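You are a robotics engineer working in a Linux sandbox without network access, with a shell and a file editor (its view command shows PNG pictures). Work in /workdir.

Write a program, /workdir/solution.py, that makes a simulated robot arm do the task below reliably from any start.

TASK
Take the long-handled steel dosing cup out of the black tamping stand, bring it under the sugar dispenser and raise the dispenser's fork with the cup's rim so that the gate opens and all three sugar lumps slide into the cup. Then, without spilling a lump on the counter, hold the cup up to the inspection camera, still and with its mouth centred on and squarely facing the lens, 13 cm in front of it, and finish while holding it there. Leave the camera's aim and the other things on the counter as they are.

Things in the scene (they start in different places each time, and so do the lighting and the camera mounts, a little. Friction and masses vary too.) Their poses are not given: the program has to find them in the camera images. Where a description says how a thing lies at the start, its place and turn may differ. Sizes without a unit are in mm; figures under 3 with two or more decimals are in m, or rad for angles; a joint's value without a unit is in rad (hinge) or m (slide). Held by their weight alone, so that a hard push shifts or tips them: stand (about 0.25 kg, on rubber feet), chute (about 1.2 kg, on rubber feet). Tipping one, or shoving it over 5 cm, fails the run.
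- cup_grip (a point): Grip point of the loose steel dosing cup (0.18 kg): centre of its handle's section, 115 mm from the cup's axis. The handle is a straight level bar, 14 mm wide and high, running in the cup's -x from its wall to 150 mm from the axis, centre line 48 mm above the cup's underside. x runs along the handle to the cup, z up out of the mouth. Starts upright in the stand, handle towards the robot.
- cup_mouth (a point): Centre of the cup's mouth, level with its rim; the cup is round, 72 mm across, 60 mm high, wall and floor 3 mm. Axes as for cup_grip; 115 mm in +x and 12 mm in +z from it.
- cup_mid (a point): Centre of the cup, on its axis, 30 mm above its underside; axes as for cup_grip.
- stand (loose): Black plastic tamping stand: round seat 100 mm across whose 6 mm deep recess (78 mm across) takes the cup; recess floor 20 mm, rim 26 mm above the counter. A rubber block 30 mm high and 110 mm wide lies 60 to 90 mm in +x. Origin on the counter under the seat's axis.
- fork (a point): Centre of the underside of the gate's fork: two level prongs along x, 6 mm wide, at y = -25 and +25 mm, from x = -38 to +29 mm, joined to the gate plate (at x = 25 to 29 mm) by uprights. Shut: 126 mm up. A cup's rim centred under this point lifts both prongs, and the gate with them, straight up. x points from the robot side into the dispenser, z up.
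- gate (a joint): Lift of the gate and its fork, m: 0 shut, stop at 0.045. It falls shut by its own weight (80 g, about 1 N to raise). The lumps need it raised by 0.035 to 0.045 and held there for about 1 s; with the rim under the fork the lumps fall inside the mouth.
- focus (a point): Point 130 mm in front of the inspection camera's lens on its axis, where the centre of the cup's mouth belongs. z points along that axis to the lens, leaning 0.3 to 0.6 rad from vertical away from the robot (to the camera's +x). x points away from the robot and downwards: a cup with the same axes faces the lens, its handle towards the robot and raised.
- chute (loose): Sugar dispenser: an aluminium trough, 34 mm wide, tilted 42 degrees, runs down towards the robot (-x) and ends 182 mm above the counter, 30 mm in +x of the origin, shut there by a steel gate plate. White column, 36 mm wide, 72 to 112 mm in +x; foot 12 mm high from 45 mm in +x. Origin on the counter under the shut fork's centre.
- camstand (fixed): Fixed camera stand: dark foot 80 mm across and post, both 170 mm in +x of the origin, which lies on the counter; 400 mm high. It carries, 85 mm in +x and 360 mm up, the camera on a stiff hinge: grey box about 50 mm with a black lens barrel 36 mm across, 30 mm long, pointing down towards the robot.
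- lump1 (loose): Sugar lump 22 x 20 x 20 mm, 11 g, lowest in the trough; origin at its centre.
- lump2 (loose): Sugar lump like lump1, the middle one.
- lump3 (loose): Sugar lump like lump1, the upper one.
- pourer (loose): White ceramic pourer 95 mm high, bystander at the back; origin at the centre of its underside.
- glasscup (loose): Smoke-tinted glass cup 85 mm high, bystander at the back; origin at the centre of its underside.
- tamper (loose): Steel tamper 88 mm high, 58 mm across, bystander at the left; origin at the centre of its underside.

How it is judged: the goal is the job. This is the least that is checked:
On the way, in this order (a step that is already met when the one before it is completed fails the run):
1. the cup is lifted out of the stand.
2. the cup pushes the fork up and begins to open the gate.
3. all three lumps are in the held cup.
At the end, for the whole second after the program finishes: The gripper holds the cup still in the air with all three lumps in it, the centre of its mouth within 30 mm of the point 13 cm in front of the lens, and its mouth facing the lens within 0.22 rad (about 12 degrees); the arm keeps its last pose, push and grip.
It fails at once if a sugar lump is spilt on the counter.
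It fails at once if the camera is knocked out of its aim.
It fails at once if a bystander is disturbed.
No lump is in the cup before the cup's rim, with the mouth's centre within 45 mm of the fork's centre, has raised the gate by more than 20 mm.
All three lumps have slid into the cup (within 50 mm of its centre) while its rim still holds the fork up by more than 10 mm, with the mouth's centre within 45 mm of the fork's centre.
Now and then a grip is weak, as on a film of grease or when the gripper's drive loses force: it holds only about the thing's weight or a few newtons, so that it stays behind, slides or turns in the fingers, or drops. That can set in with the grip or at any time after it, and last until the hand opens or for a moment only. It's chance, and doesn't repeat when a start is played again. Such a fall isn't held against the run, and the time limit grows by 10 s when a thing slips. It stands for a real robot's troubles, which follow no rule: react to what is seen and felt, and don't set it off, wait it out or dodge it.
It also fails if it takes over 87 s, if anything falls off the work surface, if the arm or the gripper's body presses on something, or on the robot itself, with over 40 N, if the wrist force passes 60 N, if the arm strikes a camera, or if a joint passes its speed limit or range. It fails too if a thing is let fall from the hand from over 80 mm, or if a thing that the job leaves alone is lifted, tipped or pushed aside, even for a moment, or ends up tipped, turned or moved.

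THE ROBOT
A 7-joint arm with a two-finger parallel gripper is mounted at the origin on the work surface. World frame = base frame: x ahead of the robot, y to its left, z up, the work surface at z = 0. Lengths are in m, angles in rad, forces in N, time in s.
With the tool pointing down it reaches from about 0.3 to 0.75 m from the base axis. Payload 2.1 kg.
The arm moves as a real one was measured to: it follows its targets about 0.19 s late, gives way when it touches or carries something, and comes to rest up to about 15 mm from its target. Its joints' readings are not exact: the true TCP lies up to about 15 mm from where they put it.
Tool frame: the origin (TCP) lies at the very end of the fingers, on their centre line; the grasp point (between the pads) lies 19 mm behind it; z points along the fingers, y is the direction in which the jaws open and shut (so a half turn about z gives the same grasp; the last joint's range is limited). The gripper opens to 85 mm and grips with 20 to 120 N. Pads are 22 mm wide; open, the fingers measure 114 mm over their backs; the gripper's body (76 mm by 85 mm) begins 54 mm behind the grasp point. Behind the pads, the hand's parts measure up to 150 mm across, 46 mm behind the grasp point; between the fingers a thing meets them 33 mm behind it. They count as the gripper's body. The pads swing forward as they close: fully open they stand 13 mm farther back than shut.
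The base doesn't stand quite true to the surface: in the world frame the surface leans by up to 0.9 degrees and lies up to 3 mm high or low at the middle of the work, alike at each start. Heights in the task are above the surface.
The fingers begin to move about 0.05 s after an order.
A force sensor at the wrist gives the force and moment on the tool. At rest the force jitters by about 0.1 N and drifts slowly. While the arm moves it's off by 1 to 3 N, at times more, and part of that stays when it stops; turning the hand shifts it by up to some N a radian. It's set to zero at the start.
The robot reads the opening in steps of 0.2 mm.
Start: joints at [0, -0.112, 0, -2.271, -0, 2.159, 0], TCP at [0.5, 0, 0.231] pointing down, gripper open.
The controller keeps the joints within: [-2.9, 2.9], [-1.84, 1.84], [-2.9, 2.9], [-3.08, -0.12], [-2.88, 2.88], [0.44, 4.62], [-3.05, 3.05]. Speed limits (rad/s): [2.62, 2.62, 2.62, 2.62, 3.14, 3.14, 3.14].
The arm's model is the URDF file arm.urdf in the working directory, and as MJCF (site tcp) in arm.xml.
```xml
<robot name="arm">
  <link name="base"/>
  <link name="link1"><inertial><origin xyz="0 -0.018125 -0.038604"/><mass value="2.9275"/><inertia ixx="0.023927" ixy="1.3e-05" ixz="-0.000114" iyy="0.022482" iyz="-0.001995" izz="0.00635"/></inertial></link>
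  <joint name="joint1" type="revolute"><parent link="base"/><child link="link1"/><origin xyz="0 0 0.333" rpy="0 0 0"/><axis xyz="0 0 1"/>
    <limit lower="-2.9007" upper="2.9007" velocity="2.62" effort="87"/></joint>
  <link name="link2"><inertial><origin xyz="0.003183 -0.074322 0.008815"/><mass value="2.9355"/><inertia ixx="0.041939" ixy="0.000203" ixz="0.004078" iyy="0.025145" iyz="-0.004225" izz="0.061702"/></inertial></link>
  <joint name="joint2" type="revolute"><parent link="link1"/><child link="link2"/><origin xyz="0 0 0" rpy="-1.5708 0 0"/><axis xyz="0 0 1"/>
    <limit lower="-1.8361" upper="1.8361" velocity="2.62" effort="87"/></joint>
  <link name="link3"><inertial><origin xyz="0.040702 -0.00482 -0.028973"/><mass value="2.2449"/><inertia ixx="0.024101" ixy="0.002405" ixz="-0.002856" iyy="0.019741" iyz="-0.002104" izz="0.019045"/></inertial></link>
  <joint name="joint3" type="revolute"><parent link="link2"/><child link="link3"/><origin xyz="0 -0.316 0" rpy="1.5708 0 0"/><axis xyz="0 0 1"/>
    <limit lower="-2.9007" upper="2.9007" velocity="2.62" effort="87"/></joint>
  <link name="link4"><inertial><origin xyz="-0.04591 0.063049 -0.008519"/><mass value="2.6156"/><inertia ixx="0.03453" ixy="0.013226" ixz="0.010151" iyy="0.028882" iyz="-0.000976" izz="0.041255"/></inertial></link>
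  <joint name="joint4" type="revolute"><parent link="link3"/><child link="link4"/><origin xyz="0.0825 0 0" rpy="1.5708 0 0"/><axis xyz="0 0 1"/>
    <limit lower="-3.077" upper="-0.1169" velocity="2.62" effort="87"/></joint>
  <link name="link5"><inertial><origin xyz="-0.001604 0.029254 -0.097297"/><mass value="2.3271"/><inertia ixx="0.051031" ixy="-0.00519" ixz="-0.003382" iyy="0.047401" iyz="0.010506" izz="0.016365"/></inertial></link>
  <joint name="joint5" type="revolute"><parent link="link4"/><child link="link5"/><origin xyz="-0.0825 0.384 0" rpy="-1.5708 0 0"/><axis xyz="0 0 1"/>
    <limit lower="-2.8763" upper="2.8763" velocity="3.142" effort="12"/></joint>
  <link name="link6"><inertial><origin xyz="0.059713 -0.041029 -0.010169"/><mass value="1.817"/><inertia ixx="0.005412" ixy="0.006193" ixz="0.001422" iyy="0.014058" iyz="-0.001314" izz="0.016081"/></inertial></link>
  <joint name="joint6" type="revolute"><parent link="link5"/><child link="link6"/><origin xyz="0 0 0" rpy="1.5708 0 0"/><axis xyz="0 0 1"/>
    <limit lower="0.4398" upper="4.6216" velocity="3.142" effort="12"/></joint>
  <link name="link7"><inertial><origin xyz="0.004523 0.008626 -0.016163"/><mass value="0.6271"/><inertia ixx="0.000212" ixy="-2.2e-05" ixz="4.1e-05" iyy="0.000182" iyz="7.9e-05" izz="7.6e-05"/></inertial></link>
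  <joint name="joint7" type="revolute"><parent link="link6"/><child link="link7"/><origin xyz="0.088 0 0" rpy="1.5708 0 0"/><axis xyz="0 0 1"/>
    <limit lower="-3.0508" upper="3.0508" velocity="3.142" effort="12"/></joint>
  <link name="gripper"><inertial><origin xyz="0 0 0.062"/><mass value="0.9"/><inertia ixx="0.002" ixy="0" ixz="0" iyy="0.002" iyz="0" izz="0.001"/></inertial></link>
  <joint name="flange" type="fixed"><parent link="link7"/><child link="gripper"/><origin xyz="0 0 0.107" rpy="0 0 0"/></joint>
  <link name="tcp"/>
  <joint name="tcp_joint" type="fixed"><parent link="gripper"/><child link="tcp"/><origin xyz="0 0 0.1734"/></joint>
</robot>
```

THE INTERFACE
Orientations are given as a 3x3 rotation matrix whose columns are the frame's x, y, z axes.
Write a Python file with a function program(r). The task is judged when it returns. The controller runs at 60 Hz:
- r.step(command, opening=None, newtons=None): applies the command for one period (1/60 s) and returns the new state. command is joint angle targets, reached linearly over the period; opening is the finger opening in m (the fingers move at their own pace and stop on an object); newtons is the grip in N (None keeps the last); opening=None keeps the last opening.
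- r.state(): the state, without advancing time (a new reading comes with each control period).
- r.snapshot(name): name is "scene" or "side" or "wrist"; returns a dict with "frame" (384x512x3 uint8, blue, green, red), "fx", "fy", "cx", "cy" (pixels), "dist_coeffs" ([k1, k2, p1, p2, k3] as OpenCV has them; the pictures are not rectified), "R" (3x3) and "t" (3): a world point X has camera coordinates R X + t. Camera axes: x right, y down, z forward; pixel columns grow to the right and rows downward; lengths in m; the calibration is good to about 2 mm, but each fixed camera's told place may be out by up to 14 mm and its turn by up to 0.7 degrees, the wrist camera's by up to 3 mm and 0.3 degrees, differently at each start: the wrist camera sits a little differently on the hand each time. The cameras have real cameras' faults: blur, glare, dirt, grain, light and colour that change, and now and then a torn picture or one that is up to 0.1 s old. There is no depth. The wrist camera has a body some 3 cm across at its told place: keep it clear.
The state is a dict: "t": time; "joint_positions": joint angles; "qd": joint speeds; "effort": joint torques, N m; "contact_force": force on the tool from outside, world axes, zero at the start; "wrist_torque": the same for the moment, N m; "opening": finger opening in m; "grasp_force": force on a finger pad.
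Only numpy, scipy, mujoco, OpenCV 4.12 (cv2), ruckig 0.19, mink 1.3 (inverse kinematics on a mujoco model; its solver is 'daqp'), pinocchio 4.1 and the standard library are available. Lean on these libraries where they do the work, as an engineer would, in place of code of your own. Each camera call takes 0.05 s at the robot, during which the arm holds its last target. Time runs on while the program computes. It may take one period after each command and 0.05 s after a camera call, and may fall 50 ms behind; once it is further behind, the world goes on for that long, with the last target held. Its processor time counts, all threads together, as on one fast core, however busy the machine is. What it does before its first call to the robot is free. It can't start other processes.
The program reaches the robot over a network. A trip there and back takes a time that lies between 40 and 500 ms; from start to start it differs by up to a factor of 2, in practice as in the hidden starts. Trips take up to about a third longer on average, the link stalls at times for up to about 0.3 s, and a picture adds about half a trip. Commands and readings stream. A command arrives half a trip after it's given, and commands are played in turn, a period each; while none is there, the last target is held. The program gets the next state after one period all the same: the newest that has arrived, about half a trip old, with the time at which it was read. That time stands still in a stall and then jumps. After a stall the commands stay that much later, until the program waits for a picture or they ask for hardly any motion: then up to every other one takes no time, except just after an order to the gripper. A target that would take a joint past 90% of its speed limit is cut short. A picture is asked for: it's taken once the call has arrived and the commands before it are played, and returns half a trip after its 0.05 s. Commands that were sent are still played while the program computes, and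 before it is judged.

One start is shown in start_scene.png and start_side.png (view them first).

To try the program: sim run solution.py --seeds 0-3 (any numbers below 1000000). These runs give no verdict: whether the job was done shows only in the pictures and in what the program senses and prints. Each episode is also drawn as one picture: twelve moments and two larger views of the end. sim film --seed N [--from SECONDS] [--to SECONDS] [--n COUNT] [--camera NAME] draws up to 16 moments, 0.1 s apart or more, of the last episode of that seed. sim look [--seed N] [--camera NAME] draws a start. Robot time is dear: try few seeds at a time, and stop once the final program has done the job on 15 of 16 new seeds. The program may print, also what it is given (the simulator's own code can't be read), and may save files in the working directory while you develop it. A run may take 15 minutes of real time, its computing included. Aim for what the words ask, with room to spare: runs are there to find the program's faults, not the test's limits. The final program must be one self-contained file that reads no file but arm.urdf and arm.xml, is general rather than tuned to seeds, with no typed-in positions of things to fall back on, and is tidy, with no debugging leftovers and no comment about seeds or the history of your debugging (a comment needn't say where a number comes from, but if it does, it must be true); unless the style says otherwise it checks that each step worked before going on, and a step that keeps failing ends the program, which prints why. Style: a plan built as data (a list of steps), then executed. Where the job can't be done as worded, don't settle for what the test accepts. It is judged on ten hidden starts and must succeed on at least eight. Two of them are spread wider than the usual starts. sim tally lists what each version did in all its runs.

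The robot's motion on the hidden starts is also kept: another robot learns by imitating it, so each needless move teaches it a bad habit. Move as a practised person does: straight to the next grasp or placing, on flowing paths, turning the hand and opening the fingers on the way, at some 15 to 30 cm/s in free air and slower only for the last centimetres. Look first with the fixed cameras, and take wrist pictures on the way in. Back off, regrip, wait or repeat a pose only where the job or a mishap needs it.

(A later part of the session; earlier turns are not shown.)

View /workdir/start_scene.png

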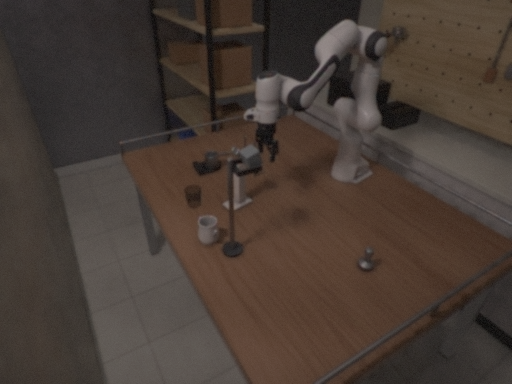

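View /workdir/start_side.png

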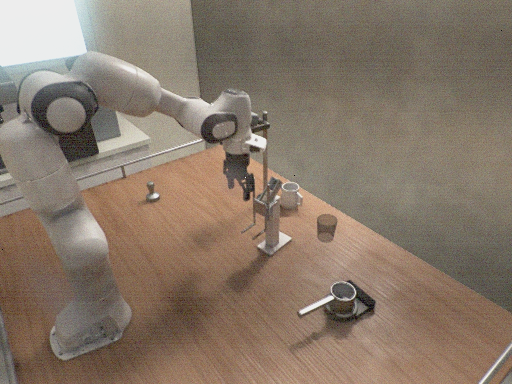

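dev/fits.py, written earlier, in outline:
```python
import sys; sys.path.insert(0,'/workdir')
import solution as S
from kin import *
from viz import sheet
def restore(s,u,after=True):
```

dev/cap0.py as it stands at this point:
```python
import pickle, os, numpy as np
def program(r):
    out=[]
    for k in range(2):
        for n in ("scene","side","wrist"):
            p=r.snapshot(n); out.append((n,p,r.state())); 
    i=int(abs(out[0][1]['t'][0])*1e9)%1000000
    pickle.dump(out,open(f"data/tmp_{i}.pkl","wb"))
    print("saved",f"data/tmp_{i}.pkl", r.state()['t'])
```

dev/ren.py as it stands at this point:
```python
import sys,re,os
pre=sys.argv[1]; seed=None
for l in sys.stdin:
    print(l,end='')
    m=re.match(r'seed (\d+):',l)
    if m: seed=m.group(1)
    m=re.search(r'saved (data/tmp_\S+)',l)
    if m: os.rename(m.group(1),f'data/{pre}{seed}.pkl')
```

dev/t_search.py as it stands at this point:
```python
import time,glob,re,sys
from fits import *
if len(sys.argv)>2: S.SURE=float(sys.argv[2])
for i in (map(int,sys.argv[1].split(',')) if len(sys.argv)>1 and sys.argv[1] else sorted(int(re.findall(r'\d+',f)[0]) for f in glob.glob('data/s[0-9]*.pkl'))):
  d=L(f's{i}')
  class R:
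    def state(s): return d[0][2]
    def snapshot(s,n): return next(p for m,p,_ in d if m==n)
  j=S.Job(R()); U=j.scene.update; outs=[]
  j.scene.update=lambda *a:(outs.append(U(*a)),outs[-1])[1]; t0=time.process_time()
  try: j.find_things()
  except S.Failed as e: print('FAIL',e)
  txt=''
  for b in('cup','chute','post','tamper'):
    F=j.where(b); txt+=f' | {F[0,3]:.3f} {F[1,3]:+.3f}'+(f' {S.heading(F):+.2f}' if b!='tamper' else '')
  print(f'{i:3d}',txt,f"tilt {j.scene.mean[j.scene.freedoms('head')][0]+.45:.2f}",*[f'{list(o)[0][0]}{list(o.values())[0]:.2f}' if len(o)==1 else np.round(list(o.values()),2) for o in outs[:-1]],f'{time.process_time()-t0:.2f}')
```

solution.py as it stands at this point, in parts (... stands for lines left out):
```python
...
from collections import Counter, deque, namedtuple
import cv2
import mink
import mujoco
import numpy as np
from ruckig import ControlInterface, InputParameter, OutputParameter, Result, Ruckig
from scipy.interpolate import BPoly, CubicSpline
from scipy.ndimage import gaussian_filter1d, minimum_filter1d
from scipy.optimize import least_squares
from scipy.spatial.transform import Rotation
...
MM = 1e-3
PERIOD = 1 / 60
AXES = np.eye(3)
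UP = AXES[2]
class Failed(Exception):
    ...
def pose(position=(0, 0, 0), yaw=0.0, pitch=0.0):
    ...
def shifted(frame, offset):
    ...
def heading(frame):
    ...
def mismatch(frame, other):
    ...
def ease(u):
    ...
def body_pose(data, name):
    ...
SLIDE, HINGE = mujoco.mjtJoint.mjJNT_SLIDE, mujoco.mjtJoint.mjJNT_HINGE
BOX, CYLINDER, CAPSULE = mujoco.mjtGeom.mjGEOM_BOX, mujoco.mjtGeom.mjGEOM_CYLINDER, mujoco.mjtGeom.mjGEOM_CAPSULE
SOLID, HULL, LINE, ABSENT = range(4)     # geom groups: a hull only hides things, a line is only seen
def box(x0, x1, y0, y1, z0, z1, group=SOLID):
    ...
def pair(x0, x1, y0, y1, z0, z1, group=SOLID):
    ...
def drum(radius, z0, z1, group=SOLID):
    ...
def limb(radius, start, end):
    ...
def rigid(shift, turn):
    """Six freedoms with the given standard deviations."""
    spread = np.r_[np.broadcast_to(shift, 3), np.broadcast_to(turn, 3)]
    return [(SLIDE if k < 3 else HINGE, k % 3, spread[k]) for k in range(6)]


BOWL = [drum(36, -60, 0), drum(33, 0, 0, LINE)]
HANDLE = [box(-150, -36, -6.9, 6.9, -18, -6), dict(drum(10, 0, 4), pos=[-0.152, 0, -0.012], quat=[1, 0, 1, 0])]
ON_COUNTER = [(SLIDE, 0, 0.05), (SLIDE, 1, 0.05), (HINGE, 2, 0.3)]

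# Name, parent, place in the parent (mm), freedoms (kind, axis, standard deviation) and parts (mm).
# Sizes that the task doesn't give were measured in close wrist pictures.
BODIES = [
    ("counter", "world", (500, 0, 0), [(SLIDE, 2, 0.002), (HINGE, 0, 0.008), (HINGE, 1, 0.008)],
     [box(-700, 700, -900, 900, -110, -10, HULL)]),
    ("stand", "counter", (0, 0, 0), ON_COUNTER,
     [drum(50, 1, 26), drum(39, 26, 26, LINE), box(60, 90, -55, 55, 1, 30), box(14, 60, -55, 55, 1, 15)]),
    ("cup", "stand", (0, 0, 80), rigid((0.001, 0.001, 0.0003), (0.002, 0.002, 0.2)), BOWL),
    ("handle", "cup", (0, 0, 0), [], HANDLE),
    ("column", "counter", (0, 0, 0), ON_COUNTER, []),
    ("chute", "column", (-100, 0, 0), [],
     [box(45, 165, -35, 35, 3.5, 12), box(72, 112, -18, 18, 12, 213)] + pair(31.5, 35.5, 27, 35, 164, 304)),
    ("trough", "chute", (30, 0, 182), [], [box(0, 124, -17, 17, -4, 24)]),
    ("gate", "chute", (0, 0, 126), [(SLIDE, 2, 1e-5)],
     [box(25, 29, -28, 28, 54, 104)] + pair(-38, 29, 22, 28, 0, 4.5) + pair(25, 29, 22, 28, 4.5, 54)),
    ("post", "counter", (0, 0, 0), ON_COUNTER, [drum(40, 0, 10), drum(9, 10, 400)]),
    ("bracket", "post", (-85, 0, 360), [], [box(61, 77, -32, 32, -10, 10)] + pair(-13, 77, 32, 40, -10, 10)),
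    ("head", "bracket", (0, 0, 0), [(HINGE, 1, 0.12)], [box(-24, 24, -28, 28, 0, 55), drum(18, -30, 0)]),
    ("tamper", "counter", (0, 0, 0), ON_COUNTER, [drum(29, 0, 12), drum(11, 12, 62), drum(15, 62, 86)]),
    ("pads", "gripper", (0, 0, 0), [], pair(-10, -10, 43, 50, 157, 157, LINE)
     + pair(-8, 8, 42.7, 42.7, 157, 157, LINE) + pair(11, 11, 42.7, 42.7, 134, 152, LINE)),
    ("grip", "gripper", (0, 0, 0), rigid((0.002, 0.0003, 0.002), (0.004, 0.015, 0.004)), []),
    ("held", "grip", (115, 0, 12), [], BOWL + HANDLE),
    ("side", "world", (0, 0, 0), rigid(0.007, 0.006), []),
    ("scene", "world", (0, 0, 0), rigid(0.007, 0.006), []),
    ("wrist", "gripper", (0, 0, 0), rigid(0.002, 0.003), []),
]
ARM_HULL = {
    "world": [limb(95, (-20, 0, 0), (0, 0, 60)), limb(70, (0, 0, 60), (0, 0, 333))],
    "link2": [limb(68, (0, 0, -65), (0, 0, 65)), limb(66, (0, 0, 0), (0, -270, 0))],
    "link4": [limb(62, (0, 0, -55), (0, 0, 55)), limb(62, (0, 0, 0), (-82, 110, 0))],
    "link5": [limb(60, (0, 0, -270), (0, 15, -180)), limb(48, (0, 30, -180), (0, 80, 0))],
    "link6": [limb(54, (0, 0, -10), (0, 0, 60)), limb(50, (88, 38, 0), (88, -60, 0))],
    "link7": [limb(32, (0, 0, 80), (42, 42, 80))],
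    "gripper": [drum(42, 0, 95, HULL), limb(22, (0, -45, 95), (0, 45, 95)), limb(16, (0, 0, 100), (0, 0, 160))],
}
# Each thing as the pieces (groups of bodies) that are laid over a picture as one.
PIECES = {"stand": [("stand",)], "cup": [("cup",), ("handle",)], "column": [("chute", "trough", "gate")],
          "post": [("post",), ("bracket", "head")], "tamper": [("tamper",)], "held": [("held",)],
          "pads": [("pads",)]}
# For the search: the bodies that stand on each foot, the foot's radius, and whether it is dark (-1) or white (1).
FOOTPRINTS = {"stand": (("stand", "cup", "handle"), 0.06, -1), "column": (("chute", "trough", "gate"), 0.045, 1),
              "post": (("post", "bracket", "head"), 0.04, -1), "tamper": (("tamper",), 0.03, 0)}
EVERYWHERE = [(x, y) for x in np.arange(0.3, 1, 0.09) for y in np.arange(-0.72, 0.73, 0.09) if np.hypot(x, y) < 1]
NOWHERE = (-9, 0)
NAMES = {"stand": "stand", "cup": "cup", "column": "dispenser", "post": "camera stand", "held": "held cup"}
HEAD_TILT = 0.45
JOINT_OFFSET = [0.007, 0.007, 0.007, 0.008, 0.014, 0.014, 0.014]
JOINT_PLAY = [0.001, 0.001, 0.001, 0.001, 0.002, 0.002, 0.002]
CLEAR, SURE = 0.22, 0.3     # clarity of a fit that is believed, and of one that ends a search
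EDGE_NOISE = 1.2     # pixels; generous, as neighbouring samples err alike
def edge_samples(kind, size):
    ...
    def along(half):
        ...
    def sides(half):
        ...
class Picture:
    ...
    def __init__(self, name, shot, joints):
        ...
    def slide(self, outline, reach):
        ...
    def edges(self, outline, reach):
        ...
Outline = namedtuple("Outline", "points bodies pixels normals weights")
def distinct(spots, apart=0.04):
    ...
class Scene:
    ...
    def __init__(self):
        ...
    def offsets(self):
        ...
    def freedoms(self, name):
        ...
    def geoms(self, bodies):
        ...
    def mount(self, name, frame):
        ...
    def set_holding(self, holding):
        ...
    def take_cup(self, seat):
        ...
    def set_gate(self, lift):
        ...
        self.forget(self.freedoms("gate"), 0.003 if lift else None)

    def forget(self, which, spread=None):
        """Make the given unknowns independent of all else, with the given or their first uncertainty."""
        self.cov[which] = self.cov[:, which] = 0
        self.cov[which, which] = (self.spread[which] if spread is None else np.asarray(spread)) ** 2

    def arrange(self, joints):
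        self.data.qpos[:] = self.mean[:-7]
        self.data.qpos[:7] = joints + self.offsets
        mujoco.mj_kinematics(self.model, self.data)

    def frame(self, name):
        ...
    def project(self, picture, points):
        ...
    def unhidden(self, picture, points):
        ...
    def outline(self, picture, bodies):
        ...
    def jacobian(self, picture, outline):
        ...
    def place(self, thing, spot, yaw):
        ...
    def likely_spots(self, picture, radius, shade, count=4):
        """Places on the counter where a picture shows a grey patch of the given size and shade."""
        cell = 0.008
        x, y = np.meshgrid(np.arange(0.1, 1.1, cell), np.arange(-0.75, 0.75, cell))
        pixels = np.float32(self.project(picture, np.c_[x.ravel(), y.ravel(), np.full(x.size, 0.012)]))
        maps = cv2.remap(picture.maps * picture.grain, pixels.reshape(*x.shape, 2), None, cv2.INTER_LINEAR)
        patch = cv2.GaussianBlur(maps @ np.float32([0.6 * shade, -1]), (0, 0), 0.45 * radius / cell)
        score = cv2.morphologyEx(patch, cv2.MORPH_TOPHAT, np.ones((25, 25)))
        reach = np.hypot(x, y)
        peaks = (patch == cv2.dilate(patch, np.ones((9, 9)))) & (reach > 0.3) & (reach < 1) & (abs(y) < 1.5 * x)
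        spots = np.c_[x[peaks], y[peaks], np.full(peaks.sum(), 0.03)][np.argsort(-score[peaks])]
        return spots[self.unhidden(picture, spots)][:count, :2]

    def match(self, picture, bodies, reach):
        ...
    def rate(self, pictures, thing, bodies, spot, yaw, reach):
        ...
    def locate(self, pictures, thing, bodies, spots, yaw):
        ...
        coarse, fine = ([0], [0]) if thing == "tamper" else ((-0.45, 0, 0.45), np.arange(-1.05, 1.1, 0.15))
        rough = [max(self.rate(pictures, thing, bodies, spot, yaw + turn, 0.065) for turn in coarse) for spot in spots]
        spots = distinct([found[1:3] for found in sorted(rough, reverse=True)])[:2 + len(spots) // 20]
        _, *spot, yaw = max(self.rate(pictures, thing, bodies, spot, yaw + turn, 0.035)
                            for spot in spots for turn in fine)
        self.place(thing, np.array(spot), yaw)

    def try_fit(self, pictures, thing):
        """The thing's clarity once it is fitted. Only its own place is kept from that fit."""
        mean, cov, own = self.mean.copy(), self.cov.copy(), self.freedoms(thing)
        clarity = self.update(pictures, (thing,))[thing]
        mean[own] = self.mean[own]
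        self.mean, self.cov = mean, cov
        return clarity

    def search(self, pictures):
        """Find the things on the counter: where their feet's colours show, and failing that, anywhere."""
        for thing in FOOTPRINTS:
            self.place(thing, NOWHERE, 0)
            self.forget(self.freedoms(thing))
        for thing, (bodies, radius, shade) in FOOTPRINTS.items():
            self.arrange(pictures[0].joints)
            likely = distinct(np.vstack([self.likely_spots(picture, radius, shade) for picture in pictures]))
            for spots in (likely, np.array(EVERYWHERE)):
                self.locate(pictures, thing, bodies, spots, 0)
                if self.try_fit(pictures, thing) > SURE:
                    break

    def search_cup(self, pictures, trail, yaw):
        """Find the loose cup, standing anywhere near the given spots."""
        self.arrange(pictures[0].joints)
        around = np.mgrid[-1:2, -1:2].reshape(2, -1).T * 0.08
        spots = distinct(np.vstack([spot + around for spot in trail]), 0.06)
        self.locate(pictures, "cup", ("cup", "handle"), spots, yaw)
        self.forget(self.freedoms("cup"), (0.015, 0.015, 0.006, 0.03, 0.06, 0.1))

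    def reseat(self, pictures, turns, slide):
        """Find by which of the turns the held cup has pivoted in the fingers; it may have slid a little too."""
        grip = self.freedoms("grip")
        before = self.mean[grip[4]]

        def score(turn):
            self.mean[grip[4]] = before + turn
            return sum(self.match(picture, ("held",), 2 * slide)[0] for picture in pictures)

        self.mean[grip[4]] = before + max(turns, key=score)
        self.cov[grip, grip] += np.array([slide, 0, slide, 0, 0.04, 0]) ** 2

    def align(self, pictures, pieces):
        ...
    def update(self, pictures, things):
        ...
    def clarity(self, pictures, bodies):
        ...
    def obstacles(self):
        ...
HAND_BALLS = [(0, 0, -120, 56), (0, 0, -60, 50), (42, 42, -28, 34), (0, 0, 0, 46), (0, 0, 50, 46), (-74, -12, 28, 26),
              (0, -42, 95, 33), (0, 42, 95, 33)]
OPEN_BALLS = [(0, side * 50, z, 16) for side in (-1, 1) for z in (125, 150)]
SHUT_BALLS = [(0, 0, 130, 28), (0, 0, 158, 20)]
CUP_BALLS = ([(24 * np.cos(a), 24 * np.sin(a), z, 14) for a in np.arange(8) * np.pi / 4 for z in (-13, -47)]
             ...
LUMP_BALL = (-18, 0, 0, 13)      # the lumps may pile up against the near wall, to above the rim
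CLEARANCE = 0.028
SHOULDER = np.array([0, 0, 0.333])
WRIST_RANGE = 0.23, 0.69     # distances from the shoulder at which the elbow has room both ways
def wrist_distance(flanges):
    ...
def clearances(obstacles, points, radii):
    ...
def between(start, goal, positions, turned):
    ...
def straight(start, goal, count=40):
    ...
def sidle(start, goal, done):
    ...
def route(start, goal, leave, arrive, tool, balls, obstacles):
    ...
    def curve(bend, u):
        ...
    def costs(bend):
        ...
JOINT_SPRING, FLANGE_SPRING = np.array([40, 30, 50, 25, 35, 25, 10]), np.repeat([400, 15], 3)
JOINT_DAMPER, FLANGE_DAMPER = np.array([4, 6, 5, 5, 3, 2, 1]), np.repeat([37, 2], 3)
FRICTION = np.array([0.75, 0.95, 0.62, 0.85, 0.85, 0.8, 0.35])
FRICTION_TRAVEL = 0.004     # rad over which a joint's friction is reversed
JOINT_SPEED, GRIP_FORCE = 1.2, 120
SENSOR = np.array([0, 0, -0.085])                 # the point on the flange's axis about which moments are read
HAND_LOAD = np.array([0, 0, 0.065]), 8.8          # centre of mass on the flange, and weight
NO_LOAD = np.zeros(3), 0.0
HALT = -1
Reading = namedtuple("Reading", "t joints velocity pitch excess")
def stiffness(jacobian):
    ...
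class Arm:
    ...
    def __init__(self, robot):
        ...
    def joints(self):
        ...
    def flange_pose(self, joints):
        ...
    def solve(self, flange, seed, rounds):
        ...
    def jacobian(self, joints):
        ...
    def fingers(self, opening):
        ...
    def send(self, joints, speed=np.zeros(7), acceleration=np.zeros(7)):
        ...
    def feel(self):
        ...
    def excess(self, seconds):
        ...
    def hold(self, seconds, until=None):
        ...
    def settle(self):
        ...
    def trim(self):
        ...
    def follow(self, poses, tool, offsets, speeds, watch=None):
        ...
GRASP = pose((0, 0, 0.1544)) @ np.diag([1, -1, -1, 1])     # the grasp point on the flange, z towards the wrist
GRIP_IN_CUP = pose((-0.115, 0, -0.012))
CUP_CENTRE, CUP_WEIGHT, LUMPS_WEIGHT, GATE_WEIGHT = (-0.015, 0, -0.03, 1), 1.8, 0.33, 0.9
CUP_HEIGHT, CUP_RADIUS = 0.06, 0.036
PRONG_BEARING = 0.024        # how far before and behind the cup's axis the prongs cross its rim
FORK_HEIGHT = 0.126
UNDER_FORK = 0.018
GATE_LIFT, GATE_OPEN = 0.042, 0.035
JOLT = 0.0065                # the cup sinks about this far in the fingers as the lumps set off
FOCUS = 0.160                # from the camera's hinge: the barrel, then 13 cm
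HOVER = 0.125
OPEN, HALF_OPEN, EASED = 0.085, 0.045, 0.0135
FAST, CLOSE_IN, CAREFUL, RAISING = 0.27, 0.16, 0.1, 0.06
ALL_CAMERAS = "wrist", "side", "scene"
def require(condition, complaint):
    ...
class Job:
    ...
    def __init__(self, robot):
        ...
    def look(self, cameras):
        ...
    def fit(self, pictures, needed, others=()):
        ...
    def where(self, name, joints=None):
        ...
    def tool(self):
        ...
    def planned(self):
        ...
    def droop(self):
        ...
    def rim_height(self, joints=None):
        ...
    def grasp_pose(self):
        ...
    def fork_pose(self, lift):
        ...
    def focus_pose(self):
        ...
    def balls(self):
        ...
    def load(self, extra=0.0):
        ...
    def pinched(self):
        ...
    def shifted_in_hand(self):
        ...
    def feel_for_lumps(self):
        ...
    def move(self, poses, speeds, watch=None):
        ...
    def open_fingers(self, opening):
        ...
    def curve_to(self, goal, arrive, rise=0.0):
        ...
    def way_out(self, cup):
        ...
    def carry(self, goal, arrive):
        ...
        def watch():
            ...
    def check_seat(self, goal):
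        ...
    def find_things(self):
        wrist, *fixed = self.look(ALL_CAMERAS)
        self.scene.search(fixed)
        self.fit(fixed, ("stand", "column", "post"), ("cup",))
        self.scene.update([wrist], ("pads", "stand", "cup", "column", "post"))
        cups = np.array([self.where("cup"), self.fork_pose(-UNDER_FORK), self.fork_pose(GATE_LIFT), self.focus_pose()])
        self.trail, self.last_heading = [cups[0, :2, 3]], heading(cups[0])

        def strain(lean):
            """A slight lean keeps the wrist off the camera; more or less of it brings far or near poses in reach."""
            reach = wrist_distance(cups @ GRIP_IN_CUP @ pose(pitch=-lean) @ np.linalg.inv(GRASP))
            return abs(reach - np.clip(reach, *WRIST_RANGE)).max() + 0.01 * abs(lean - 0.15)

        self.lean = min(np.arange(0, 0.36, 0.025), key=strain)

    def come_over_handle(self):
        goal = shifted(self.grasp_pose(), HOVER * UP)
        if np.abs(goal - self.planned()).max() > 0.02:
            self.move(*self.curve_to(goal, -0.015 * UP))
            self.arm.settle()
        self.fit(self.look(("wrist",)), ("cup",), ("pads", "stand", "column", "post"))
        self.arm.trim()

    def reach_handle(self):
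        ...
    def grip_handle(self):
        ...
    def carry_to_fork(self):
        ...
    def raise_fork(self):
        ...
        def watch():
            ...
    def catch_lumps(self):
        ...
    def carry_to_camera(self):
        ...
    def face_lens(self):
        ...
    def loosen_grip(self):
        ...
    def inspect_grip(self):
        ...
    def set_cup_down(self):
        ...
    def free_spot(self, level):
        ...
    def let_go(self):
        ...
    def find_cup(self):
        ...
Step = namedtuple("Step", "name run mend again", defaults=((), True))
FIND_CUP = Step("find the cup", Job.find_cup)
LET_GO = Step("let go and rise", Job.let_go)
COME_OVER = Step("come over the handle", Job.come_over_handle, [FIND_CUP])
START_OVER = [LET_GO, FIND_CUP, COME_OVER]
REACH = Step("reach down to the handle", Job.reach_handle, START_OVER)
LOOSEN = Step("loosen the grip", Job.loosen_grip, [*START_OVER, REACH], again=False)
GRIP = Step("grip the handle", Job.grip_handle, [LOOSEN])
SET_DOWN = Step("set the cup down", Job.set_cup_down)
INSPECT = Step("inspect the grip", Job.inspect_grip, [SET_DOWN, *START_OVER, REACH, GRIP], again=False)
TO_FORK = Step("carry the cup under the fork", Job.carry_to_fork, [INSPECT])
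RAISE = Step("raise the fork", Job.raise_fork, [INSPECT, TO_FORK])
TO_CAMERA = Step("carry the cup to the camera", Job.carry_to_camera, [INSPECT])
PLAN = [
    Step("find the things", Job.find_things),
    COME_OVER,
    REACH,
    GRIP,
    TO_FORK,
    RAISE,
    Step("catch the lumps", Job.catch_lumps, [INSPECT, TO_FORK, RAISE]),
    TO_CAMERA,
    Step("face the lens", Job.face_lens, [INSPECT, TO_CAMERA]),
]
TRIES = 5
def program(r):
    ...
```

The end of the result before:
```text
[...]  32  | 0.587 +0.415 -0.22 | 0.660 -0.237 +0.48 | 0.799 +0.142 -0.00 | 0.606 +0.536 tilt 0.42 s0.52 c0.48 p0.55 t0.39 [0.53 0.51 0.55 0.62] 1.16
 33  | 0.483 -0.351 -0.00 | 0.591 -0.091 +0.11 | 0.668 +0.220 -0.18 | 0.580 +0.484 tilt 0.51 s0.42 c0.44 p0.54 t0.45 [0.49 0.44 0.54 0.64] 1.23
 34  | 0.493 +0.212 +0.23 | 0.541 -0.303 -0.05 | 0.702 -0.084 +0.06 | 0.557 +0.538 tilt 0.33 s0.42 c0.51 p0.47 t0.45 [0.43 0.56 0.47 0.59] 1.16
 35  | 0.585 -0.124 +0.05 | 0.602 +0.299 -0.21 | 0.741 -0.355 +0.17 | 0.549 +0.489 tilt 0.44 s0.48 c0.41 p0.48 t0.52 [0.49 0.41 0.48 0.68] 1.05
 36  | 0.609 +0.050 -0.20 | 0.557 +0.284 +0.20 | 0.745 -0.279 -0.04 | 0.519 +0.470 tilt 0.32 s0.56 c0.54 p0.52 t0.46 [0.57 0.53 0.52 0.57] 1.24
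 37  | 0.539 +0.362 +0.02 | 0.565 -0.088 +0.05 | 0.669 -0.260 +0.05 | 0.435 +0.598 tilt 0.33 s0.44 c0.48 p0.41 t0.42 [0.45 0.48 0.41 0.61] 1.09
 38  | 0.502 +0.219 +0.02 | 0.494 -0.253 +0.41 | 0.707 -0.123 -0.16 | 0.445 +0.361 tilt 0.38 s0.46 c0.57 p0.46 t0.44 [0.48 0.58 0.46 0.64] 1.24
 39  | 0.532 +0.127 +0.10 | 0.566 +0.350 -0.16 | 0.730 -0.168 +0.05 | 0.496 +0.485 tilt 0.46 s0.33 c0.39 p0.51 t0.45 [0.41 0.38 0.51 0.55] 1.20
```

```bash
cd /workdir && python - <<'E'
s=open('solution.py').read()
def rep(a,b,n=1):
    global s
    assert s.count(a)==n,(a,s.count(a)); s=s.replace(a,b)
a=s.index("    def try_fit(self"); b=s.index("    def search(")
s=s[:a]+'''    def try_fit(self, pictures, thing):
        """The clarity that the thing would have once fitted."""
        before = self.mean.copy(), self.cov.copy()
        clarity = self.update(pictures, (thing,))[thing]
        self.mean, self.cov = before
        return clarity

'''+s[b:]
rep('''self.fit(fixed, ("stand", "column", "post"), ("cup",))''','''self.fit(fixed, ("stand", "column", "post"), ("cup", "tamper"))''')
open('solution.py','w').write(s)
E
cat > dev/t_false.py <<'E'
import time,glob,re,sys
from fits import *
res={k:([],[]) for k in S.FOOTPRINTS}
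for i in range(40):
  d=L(f's{i}')
  class R:
    def state(s): return d[0][2]
    def snapshot(s,n): return next(p for m,p,_ in d if m==n)
  j=S.Job(R()); s=j.scene; S.SURE=.33; j.find_things(); s.arrange(j.arm.joints); true={k:s.frame(k)[:2,3].copy() for k in S.FOOTPRINTS}
  j=S.Job(R()); s=j.scene; w,*P=j.look(S.ALL_CAMERAS)
  for k in true: s.place(k,S.NOWHERE,0)
  for k,(bodies,radius,shade) in S.FOOTPRINTS.items():
    s.arrange(P[0].joints); likely=S.distinct(np.vstack([s.likely_spots(p,radius,shade) for p in P]))
    s.locate(P,k,bodies,[x for x in likely if np.linalg.norm(x-true[k])>.13],0); f=s.try_fit(P,k); s.arrange(P[0].joints)
    if np.linalg.norm(s.frame(k)[:2,3]-true[k])>.03: res[k][1].append(f)
    s.locate(P,k,bodies,likely+[true[k]+.01],0); res[k][0].append(s.try_fit(P,k)); s.arrange(P[0].joints)
    print(i,k,f'nearest likely {min(np.linalg.norm(x-true[k]) for x in likely):.3f}') if min(np.linalg.norm(x-true[k]) for x in likely)>.05 else 0
for k,(t,f) in res.items(): print(k,'true',np.sort(t)[:8].round(2),'false',np.sort(f)[::-1][:8].round(2))
E
export OMP_NUM_THREADS=1 OPENBLAS_NUM_THREADS=1; python dev/t_false.py
```

```text
1 stand nearest likely 0.055
2 tamper nearest likely 0.170
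3 tamper nearest likely 0.353
4 stand nearest likely 0.051
5 stand nearest likely 0.050
8 stand nearest likely 0.066
10 stand nearest likely 0.054
11 stand nearest likely 0.078
15 tamper nearest likely 0.263
16 stand nearest likely 0.061
16 post nearest likely 0.116
18 stand nearest likely 0.054
19 stand nearest likely 0.054
19 post nearest likely 0.146
19 tamper nearest likely 0.437
20 stand nearest likely 0.060
24 tamper nearest likely 0.248
25 stand nearest likely 0.068
25 column nearest likely 0.055
26 stand nearest likely 0.063
26 tamper nearest likely 0.303
30 tamper nearest likely 0.141
31 stand nearest likely 0.050
32 stand nearest likely 0.058
34 stand nearest likely 0.067
39 stand nearest likely 0.057
stand true [0.32 0.33 0.33 0.35 0.37 0.37 0.4  0.41] false [0.38 0.29 0.28 0.26 0.25 0.23 0.22 0.21]
column true [0.35 0.36 0.38 0.38 0.39 0.39 0.39 0.4 ] false [0.47 0.46 0.46 0.41 0.32 0.31 0.29 0.28]
post true [0.37 0.37 0.39 0.4  0.4  0.41 0.41 0.43] false [0.37 0.24 0.23 0.23 0.23 0.23 0.21 0.19]
tamper true [0.35 0.36 0.38 0.39 0.4  0.4  0.4  0.41] false [0.37 0.34 0.33 0.32 0.31 0.29 0.29 0.29]
```

```bash
cd /workdir && python - <<'E'
s=open('dev/t_false.py').read()
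s=s.replace("res[k][1].append(f)","res[k][1].append(f); (f>.28) and print(i,k,round(f,2),(s.frame(k)[:2,3]-true[k]).round(3),true[k].round(2),[round(s.outline(p,bodies).weights.sum()) for p in P])")
s=s[:s.index("    print(i,k,f'nearest")]+"    if i<4: print('true',k,[round(s.outline(p,bodies).weights.sum()) for p in P])\n"
open('dev/t_false.py','w').write(s)
E
export OMP_NUM_THREADS=1 OPENBLAS_NUM_THREADS=1; python dev/t_false.py
```

```text
true stand [139, 87]
true column [203, 177]
true post [13, 166]
0 tamper 0.29 [ 0.153 -0.146] [0.54 0.4 ] [14, 17]
true tamper [27, 32]
true stand [114, 97]
true column [248, 183]
true post [82, 183]
1 tamper 0.29 [ 0.228 -0.269] [0.58 0.43] [27, 32]
true tamper [26, 35]
true stand [104, 118]
2 column 0.47 [0.078 0.102] [ 0.7  -0.08] [219, 210]
true column [236, 200]
true post [198, 120]
2 tamper 0.28 [ 0.221 -0.292] [0.58 0.5 ] [26, 32]
true tamper [23, 36]
true stand [121, 93]
true column [248, 187]
true post [80, 162]
true tamper [25, 37]
6 tamper 0.33 [ 0.177 -0.243] [0.53 0.51] [4, 13]
11 column 0.41 [0.019 0.033] [0.7  0.14] [100, 198]
15 stand 0.38 [ 0.041 -1.14 ] [0.51 0.38] [0, 74]
21 post 0.37 [0.041 0.051] [0.67 0.07] [93, 162]
23 stand 0.28 [-0.071 -1.032] [0.61 0.27] [19, 72]
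24 column 0.29 [0.075 0.066] [ 0.66 -0.07] [226, 209]
24 tamper 0.29 [ 0.267 -0.338] [0.52 0.52] [17, 31]
26 column 0.46 [-0.249 -0.475] [ 0.64 -0.41] [0, 138]
27 tamper 0.34 [ 0.185 -0.65 ] [0.5  0.55] [23, 9]
31 tamper 0.32 [ 0.116 -0.483] [0.54 0.49] [23, 9]
32 stand 0.29 [ 0.228 -0.223] [0.59 0.42] [97, 122]
32 column 0.46 [-0.365 -0.694] [ 0.75 -0.19] [0, 139]
33 tamper 0.28 [ 0.08  -0.281] [0.58 0.48] [22, 18]
34 column 0.32 [0.141 0.266] [ 0.64 -0.31] [199, 149]
37 tamper 0.31 [ 0.211 -0.685] [0.44 0.59] [19, 2]
38 column 0.31 [0.084 0.087] [ 0.59 -0.21] [240, 196]
38 tamper 0.37 [ 0.125 -0.567] [0.44 0.37] [20, 12]
```

```bash
cd /workdir && python - <<'E'
s=open('solution.py').read()
def rep(a,b,n=1):
    global s
    assert s.count(a)==n,(a,s.count(a)); s=s.replace(a,b)
rep(''', "tamper": (("tamper",), 0.03, 0)}
EVERYWHERE = [(x, y) for x in np.arange(0.3, 1, 0.09) for y in np.arange(-0.72, 0.73, 0.09) if np.hypot(x, y) < 1]
''','''}
EVERYWHERE = np.array([(x, y) for x in np.arange(0.3, 1, 0.09) for y in np.arange(-0.63, 0.64, 0.09)
                       if np.hypot(x, y) < 1])
''')
rep('''        for thing in FOOTPRINTS:
            self.place(thing, NOWHERE, 0)''','''        for thing in (*FOOTPRINTS, "tamper"):
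            self.place(thing, NOWHERE, 0)''')
rep('''(likely, np.array(EVERYWHERE)):''','''(likely, EVERYWHERE):''')
rep('''                    break

    def search_cup''','''                    break
        self.locate(pictures, "tamper", ("tamper",), EVERYWHERE, 0)

    def search_cup''')
rep("np.arange(-0.75, 0.75, cell)","np.arange(-0.66, 0.66, cell)")
rep('''        self.fit(self.look(("wrist",)), ("cup",), ("pads", "stand", "column", "post"))''','''        self.scene.doubt("cup", (0, 0, 0, 0, 0, 0.06))
        self.fit(self.look(("wrist",)), ("cup",), ("pads", "stand", "column", "post"))''')
rep('''    def arrange(self, joints):''','''    def doubt(self, name, spread):
        """Add to the uncertainty of a body's freedoms."""
        own = self.freedoms(name)
        self.cov[own, own] += np.square(spread)

    def arrange(self, joints):''')
rep('''        grip = self.freedoms("grip")
        before = self.mean[grip[4]]

        def score(turn):
            self.mean[grip[4]] = before + turn
            return sum(self.match(picture, ("held",), 2 * slide)[0] for picture in pictures)

        self.mean[grip[4]] = before + max(turns, key=score)
        self.cov[grip, grip] += np.array([slide, 0, slide, 0, 0.04, 0]) ** 2
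''','''        pivot = self.freedoms("grip")[4]
        before = self.mean[pivot]

        def score(turn):
            self.mean[pivot] = before + turn
            return sum(self.match(picture, ("held",), 2 * slide)[0] for picture in pictures)

        self.mean[pivot] = before + max(turns, key=score)
        self.doubt("grip", (slide, 0, slide, 0, 0.04, 0))
''')
open('solution.py','w').write(s)
E
export OMP_NUM_THREADS=1 OPENBLAS_NUM_THREADS=1; sim run dev/cap0.py --seeds 40-63 | python dev/ren.py s | tail -1;  python dev/t_search.py
```

```text
24 run
  0  | 0.550 -0.251 -0.10 | 0.557 -0.004 +0.30 | 0.724 +0.273 -0.17 | 0.547 +0.402 tilt 0.45 s0.48 c0.42 p0.50 [0.55 0.46 0.5  0.57 0.44] 1.31
  1  | 0.621 -0.058 +0.09 | 0.625 -0.272 +0.08 | 0.804 +0.274 -0.01 | 0.576 +0.432 tilt 0.55 s0.46 c0.48 p0.51 [0.51 0.49 0.51 0.67 0.48] 1.40
  2  | 0.489 +0.344 +0.01 | 0.617 -0.026 -0.56 | 0.660 -0.258 -0.16 | 0.587 +0.502 tilt 0.35 s0.51 c0.48 p0.47 [0.52 0.48 0.47 0.62 0.42] 1.23
  3  | 0.579 -0.088 -0.03 | 0.646 -0.255 -0.14 | 0.747 +0.199 -0.01 | 0.599 +0.508 tilt 0.47 s0.49 c0.49 p0.54 [0.54 0.49 0.56 0.58 0.45] 1.29
  4  | 0.614 +0.261 -0.00 | 0.600 -0.035 +0.25 | 0.782 -0.338 -0.00 | 0.530 +0.501 tilt 0.40 s0.36 c0.35 p0.39 [0.33 0.36 0.38 0.49 0.43] 1.17
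  5  | 0.582 -0.340 -0.15 | 0.633 +0.253 -0.17 | 0.752 -0.092 -0.14 | 0.506 +0.510 tilt 0.30 s0.55 c0.38 p0.50 [0.52 0.38 0.49 0.63 0.41] 1.15
  6  | 0.572 -0.257 -0.17 | 0.609 +0.268 -0.05 | 0.763 +0.096 +0.13 | 0.531 +0.511 tilt 0.49 s0.54 c0.41 p0.48 [0.58 0.41 0.48 0.64 0.47] 1.37
  7  | 0.538 -0.292 +0.06 | 0.487 +0.008 -0.04 | 0.690 +0.318 -0.07 | 0.495 +0.609 tilt 0.46 s0.53 c0.44 p0.42 [0.54 0.48 0.43 0.52 0.41] 1.52
  8  | 0.589 +0.270 +0.09 | 0.581 -0.310 +0.14 | 0.798 -0.089 -0.08 | 0.608 +0.503 tilt 0.44 s0.44 c0.40 p0.43 [0.42 0.45 0.43 0.68 0.48] 1.27
  9  | 0.504 -0.250 +0.22 | 0.635 +0.048 +0.29 | 0.734 +0.313 -0.19 | 0.536 +0.505 tilt 0.40 s0.41 c0.46 p0.55 [0.51 0.47 0.54 0.69 0.38] 1.42
 10  | 0.625 -0.294 -0.32 | 0.632 -0.012 -0.06 | 0.837 +0.248 -0.07 | 0.592 +0.470 tilt 0.45 s0.37 c0.38 p0.48 [0.48 0.44 0.47 0.54 0.47] 1.59
 11  | 0.600 -0.050 +0.39 | 0.603 +0.170 -0.26 | 0.772 -0.381 +0.01 | 0.586 +0.440 tilt 0.56 s0.33 c0.40 p0.49 [0.42 0.4  0.48 0.52 0.45] 1.98
 12  | 0.544 -0.185 -0.17 | 0.586 +0.016 +0.00 | 0.659 +0.422 +0.03 | 0.401 +0.561 tilt 0.38 s0.47 c0.44 p0.55 [0.6  0.44 0.55 0.66 0.44] 1.32
 13  | 0.615 -0.329 -0.11 | 0.570 -0.079 -0.44 | 0.777 +0.282 +0.08 | 0.521 +0.547 tilt 0.34 s0.51 c0.49 p0.50 [0.56 0.51 0.5  0.67 0.45] 1.43
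 14  | 0.560 -0.101 +0.26 | 0.570 -0.308 +0.12 | 0.739 +0.157 -0.13 | 0.541 +0.507 tilt 0.53 s0.43 c0.52 p0.51 [0.48 0.52 0.52 0.65 0.45] 1.20
 15  | 0.511 +0.385 -0.27 | 0.586 -0.208 +0.38 | 0.669 +0.068 +0.13 | 0.437 +0.592 tilt 0.55 s0.46 c0.52 p0.37 [0.45 0.51 0.37 0.6  0.46] 1.40
 16  | 0.553 -0.390 -0.00 | 0.579 +0.022 -0.09 | 0.761 +0.203 +0.06 | 0.565 +0.500 tilt 0.45 s0.56 c0.41 p0.40 [0.61 0.49 0.41 0.63 0.41] 1.31
 17  | 0.560 +0.244 -0.02 | 0.646 -0.284 +0.13 | 0.682 -0.039 -0.00 | 0.524 +0.462 tilt 0.58 s0.41 c0.39 p0.44 [0.41 0.39 0.44 0.6  0.39] 1.59
 18  | 0.495 +0.201 -0.12 | 0.526 -0.381 +0.05 | 0.710 -0.093 +0.09 | 0.433 +0.369 tilt 0.51 s0.44 c0.38 p0.48 [0.4  0.45 0.48 0.64 0.46] 1.64
 19  | 0.600 +0.017 -0.22 | 0.617 -0.206 -0.28 | 0.776 +0.324 -0.01 | 0.530 +0.492 tilt 0.48 s0.55 c0.54 p0.10 p0.52 [0.59 0.54 0.52 0.57 0.43] 6.61
 20  | 0.539 +0.184 +0.18 | 0.576 -0.269 -0.14 | 0.717 -0.160 -0.08 | 0.574 +0.461 tilt 0.38 s0.42 c0.40 p0.37 [0.4  0.43 0.36 0.63 0.35] 1.69
 21  | 0.524 -0.258 -0.33 | 0.523 +0.235 -0.30 | 0.670 +0.073 +0.06 | 0.432 +0.504 tilt 0.37 s0.36 c0.36 p0.40 [0.37 0.37 0.4  0.51 0.34] 2.01
 22  | 0.563 -0.363 +0.02 | 0.570 +0.301 +0.25 | 0.763 -0.066 -0.16 | 0.524 +0.491 tilt 0.46 s0.56 c0.54 p0.58 [0.58 0.53 0.58 0.63 0.46] 1.69
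 23  | 0.611 +0.266 -0.17 | 0.637 +0.006 +0.14 | 0.785 -0.356 -0.04 | 0.626 +0.468 tilt 0.48 s0.42 c0.43 p0.51 [0.41 0.43 0.51 0.54 0.44] 1.77
 24  | 0.552 +0.250 -0.17 | 0.557 -0.060 -0.12 | 0.759 -0.333 -0.06 | 0.516 +0.522 tilt 0.44 s0.53 c0.48 p0.50 [0.53 0.48 0.5  0.65 0.42] 1.78
 25  | 0.521 -0.391 -0.04 | 0.556 -0.087 +0.16 | 0.694 +0.222 +0.13 | 0.470 +0.559 tilt 0.48 s0.49 c0.45 p0.40 [0.55 0.45 0.4  0.6  0.43] 1.76
 26  | 0.574 -0.067 +0.26 | 0.543 -0.398 -0.13 | 0.717 +0.204 -0.12 | 0.533 +0.461 tilt 0.44 s0.43 c0.47 p0.45 [0.49 0.47 0.45 0.59 0.53] 1.31
 27  | 0.542 +0.181 +0.01 | 0.627 -0.071 -0.15 | 0.678 -0.405 -0.13 | 0.497 +0.552 tilt 0.30 s0.51 c0.46 p0.52 [0.52 0.46 0.51 0.69 0.47] 1.84
 28  | 0.531 -0.084 -0.35 | 0.639 -0.229 +0.33 | 0.763 +0.271 +0.15 | 0.637 +0.487 tilt 0.59 s0.52 c0.54 p0.47 [0.58 0.54 0.47 0.59 0.45] 1.85
 29  | 0.503 +0.220 +0.02 | 0.591 -0.031 -0.31 | 0.670 -0.394 +0.05 | 0.530 +0.467 tilt 0.36 s0.50 c0.48 p0.46 [0.48 0.47 0.47 0.64 0.43] 1.96
 30  | 0.551 -0.191 +0.10 | 0.503 +0.332 -0.26 | 0.747 +0.133 +0.04 | 0.655 +0.436 tilt 0.38 s0.51 c0.42 p0.50 [0.55 0.42 0.5  0.7  0.48] 1.66
 31  | 0.592 -0.293 -0.10 | 0.609 +0.024 -0.10 | 0.748 +0.326 +0.18 | 0.546 +0.485 tilt 0.51 s0.39 c0.41 p0.47 [0.45 0.41 0.48 0.58 0.44] 1.83
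 32  | 0.587 +0.416 -0.22 | 0.659 -0.238 +0.48 | 0.799 +0.141 -0.00 | 0.614 +0.544 tilt 0.41 s0.53 c0.49 p0.55 [0.52 0.51 0.55 0.62 0.4 ] 1.54
 33  | 0.479 -0.352 +0.00 | 0.588 -0.092 +0.11 | 0.664 +0.220 -0.17 | 0.584 +0.485 tilt 0.50 s0.42 c0.43 p0.53 [0.49 0.44 0.54 0.64 0.44] 1.85
 34  | 0.490 +0.213 +0.24 | 0.541 -0.301 -0.05 | 0.701 -0.081 +0.06 | 0.554 +0.549 tilt 0.33 s0.41 c0.51 p0.47 [0.42 0.56 0.47 0.59 0.45] 1.45
 35  | 0.585 -0.124 +0.05 | 0.602 +0.301 -0.22 | 0.741 -0.355 +0.17 | 0.561 +0.501 tilt 0.44 s0.48 c0.41 p0.48 [0.49 0.41 0.49 0.68 0.52] 1.34
 36  | 0.610 +0.052 -0.25 | 0.558 +0.287 +0.20 | 0.746 -0.276 -0.04 | 0.521 +0.454 tilt 0.32 s0.56 c0.54 p0.52 [0.57 0.54 0.52 0.58 0.46] 1.23
 37  | 0.539 +0.362 +0.02 | 0.565 -0.088 +0.04 | 0.668 -0.260 +0.06 | 0.439 +0.593 tilt 0.33 s0.45 c0.48 p0.41 [0.45 0.48 0.41 0.61 0.42] 1.36
 38  | 0.502 +0.219 +0.02 | 0.494 -0.253 +0.41 | 0.707 -0.123 -0.16 | 0.445 +0.366 tilt 0.38 s0.46 c0.58 p0.46 [0.48 0.58 0.47 0.64 0.46] 1.31
 39  | 0.532 +0.127 +0.10 | 0.566 +0.350 -0.17 | 0.731 -0.168 +0.07 | 0.495 +0.487 tilt 0.45 s0.33 c0.39 p0.51 [0.4  0.38 0.51 0.55 0.45] 1.23
 40  | 0.624 +0.001 -0.10 | 0.607 +0.201 +0.19 | 0.786 -0.339 -0.19 | 0.510 +0.462 tilt 0.46 s0.41 c0.47 p0.50 [0.41 0.47 0.5  0.53 0.44] 1.25
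 41  | 0.568 -0.316 +0.32 | 0.601 +0.274 +0.30 | 0.778 -0.006 +0.10 | 0.569 +0.491 tilt 0.43 s0.35 c0.44 p0.49 [0.47 0.45 0.48 0.62 0.39] 1.29
 42  | 0.587 +0.337 +0.14 | 0.512 -0.096 +0.15 | 0.704 -0.234 +0.19 | 0.514 +0.508 tilt 0.43 s0.34 c0.42 p0.40 [0.37 0.42 0.4  0.55 0.35] 1.11
 43  | 0.578 -0.036 +0.10 | 0.615 +0.271 +0.17 | 0.735 -0.295 +0.14 | 0.531 +0.445 tilt 0.39 s0.43 c0.38 p0.39 [0.42 0.38 0.4  0.64 0.44] 1.28
 44  | 0.574 -0.024 +0.35 | 0.560 +0.306 +0.28 | 0.786 -0.347 -0.06 | 0.560 +0.444 tilt 0.57 s0.48 c0.46 p0.50 [0.5  0.45 0.5  0.57 0.46] 1.12
 45  | 0.563 -0.303 +0.30 | 0.589 +0.055 -0.07 | 0.742 +0.315 -0.17 | 0.504 +0.453 tilt 0.47 s0.46 c0.41 p0.39 [0.5  0.44 0.4  0.6  0.45] 1.17
 46  | 0.645 +0.265 -0.08 | 0.616 -0.124 +0.17 | 0.784 -0.297 -0.01 | 0.516 +0.490 tilt 0.54 s0.41 c0.47 p0.49 [0.41 0.48 0.49 0.55 0.46] 1.08
 47  | 0.544 +0.068 -0.28 | 0.520 -0.218 +0.23 | 0.695 +0.414 +0.05 | 0.481 +0.433 tilt 0.52 s0.55 c0.45 p0.42 [0.54 0.45 0.42 0.59 0.43] 1.45
 48  | 0.574 +0.330 +0.19 | 0.607 -0.221 +0.24 | 0.765 +0.022 -0.17 | 0.538 +0.463 tilt 0.56 s0.40 c0.43 p0.49 [0.43 0.49 0.5  0.6  0.44] 1.16
 49  | 0.567 -0.080 -0.11 | 0.613 +0.255 +0.13 | 0.725 -0.368 +0.05 | 0.621 +0.523 tilt 0.33 s0.50 c0.39 p0.50 [0.48 0.39 0.5  0.57 0.4 ] 1.30
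 50  | 0.581 -0.284 +0.27 | 0.558 +0.090 +0.11 | 0.779 +0.339 -0.04 | 0.532 +0.517 tilt 0.44 s0.47 c0.33 p0.10 p0.44 [0.47 0.41 0.43 0.62 0.36] 3.52
 51  | 0.541 +0.180 -0.26 | 0.487 -0.317 -0.42 | 0.699 -0.106 +0.09 | 0.402 +0.600 tilt 0.43 s0.43 c0.47 p0.47 [0.42 0.51 0.47 0.58 0.44] 1.30
 52  | 0.585 +0.033 -0.24 | 0.543 -0.350 -0.16 | 0.757 +0.305 -0.06 | 0.503 +0.433 tilt 0.39 s0.45 c0.46 p0.44 [0.49 0.46 0.47 0.58 0.46] 1.05
 53  | 0.601 +0.366 +0.32 | 0.670 -0.206 -0.14 | 0.777 +0.047 -0.09 | 0.599 +0.505 tilt 0.31 s0.46 c0.45 p0.54 [0.45 0.47 0.54 0.64 0.47] 1.25
 54  | 0.562 +0.069 -0.06 | 0.592 +0.240 -0.00 | 0.794 -0.190 +0.07 | 0.587 +0.515 tilt 0.48 s0.33 c0.37 p0.42 [0.44 0.36 0.42 0.61 0.5 ] 1.30
 55  | 0.473 -0.388 -0.10 | 0.589 +0.245 +0.23 | 0.677 -0.062 +0.02 | 0.466 +0.592 tilt 0.55 s0.42 c0.45 p0.39 [0.44 0.45 0.39 0.55 0.42] 1.69
 56  | 0.617 -0.317 +0.05 | 0.587 -0.093 -0.07 | 0.800 +0.276 +0.01 | 0.583 +0.517 tilt 0.51 s0.41 c0.44 p0.44 [0.46 0.46 0.43 0.64 0.42] 1.21
 57  | 0.539 +0.243 -0.26 | 0.520 -0.218 +0.00 | 0.688 -0.078 -0.03 | 0.478 +0.495 tilt 0.58 s0.47 c0.48 p0.45 [0.5  0.51 0.46 0.63 0.46] 1.45
 58  | 0.493 +0.234 +0.03 | 0.603 +0.053 -0.34 | 0.681 -0.381 -0.09 | 0.566 +0.461 tilt 0.45 s0.39 c0.38 p0.42 [0.36 0.37 0.42 0.65 0.47] 1.06
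 59  | 0.518 -0.137 -0.21 | 0.594 +0.327 +0.13 | 0.681 -0.376 +0.08 | 0.556 +0.458 tilt 0.52 s0.48 c0.43 p0.51 [0.46 0.43 0.51 0.53 0.45] 1.24
 60  | 0.551 -0.095 +0.27 | 0.563 +0.329 +0.40 | 0.679 -0.443 -0.18 | 0.479 +0.444 tilt 0.43 s0.47 c0.42 p0.45 [0.48 0.42 0.45 0.63 0.41] 1.14
 61  | 0.612 -0.233 -0.05 | 0.604 +0.210 +0.11 | 0.802 +0.092 +0.05 | 0.610 +0.514 tilt 0.33 s0.52 c0.46 p0.45 [0.53 0.46 0.45 0.62 0.46] 1.40
 62  | 0.624 -0.357 -0.05 | 0.633 +0.218 +0.30 | 0.777 -0.051 -0.17 | 0.516 +0.446 tilt 0.51 s0.48 c0.42 p0.41 [0.53 0.42 0.41 0.65 0.47] 1.13
 63  | 0.570 -0.063 +0.01 | 0.629 +0.280 -0.12 | 0.757 -0.315 -0.01 | 0.598 +0.474 tilt 0.48 s0.37 c0.28 c0.28 p0.38 [0.35 0.28 0.38 0.49 0.37] 6.30
```

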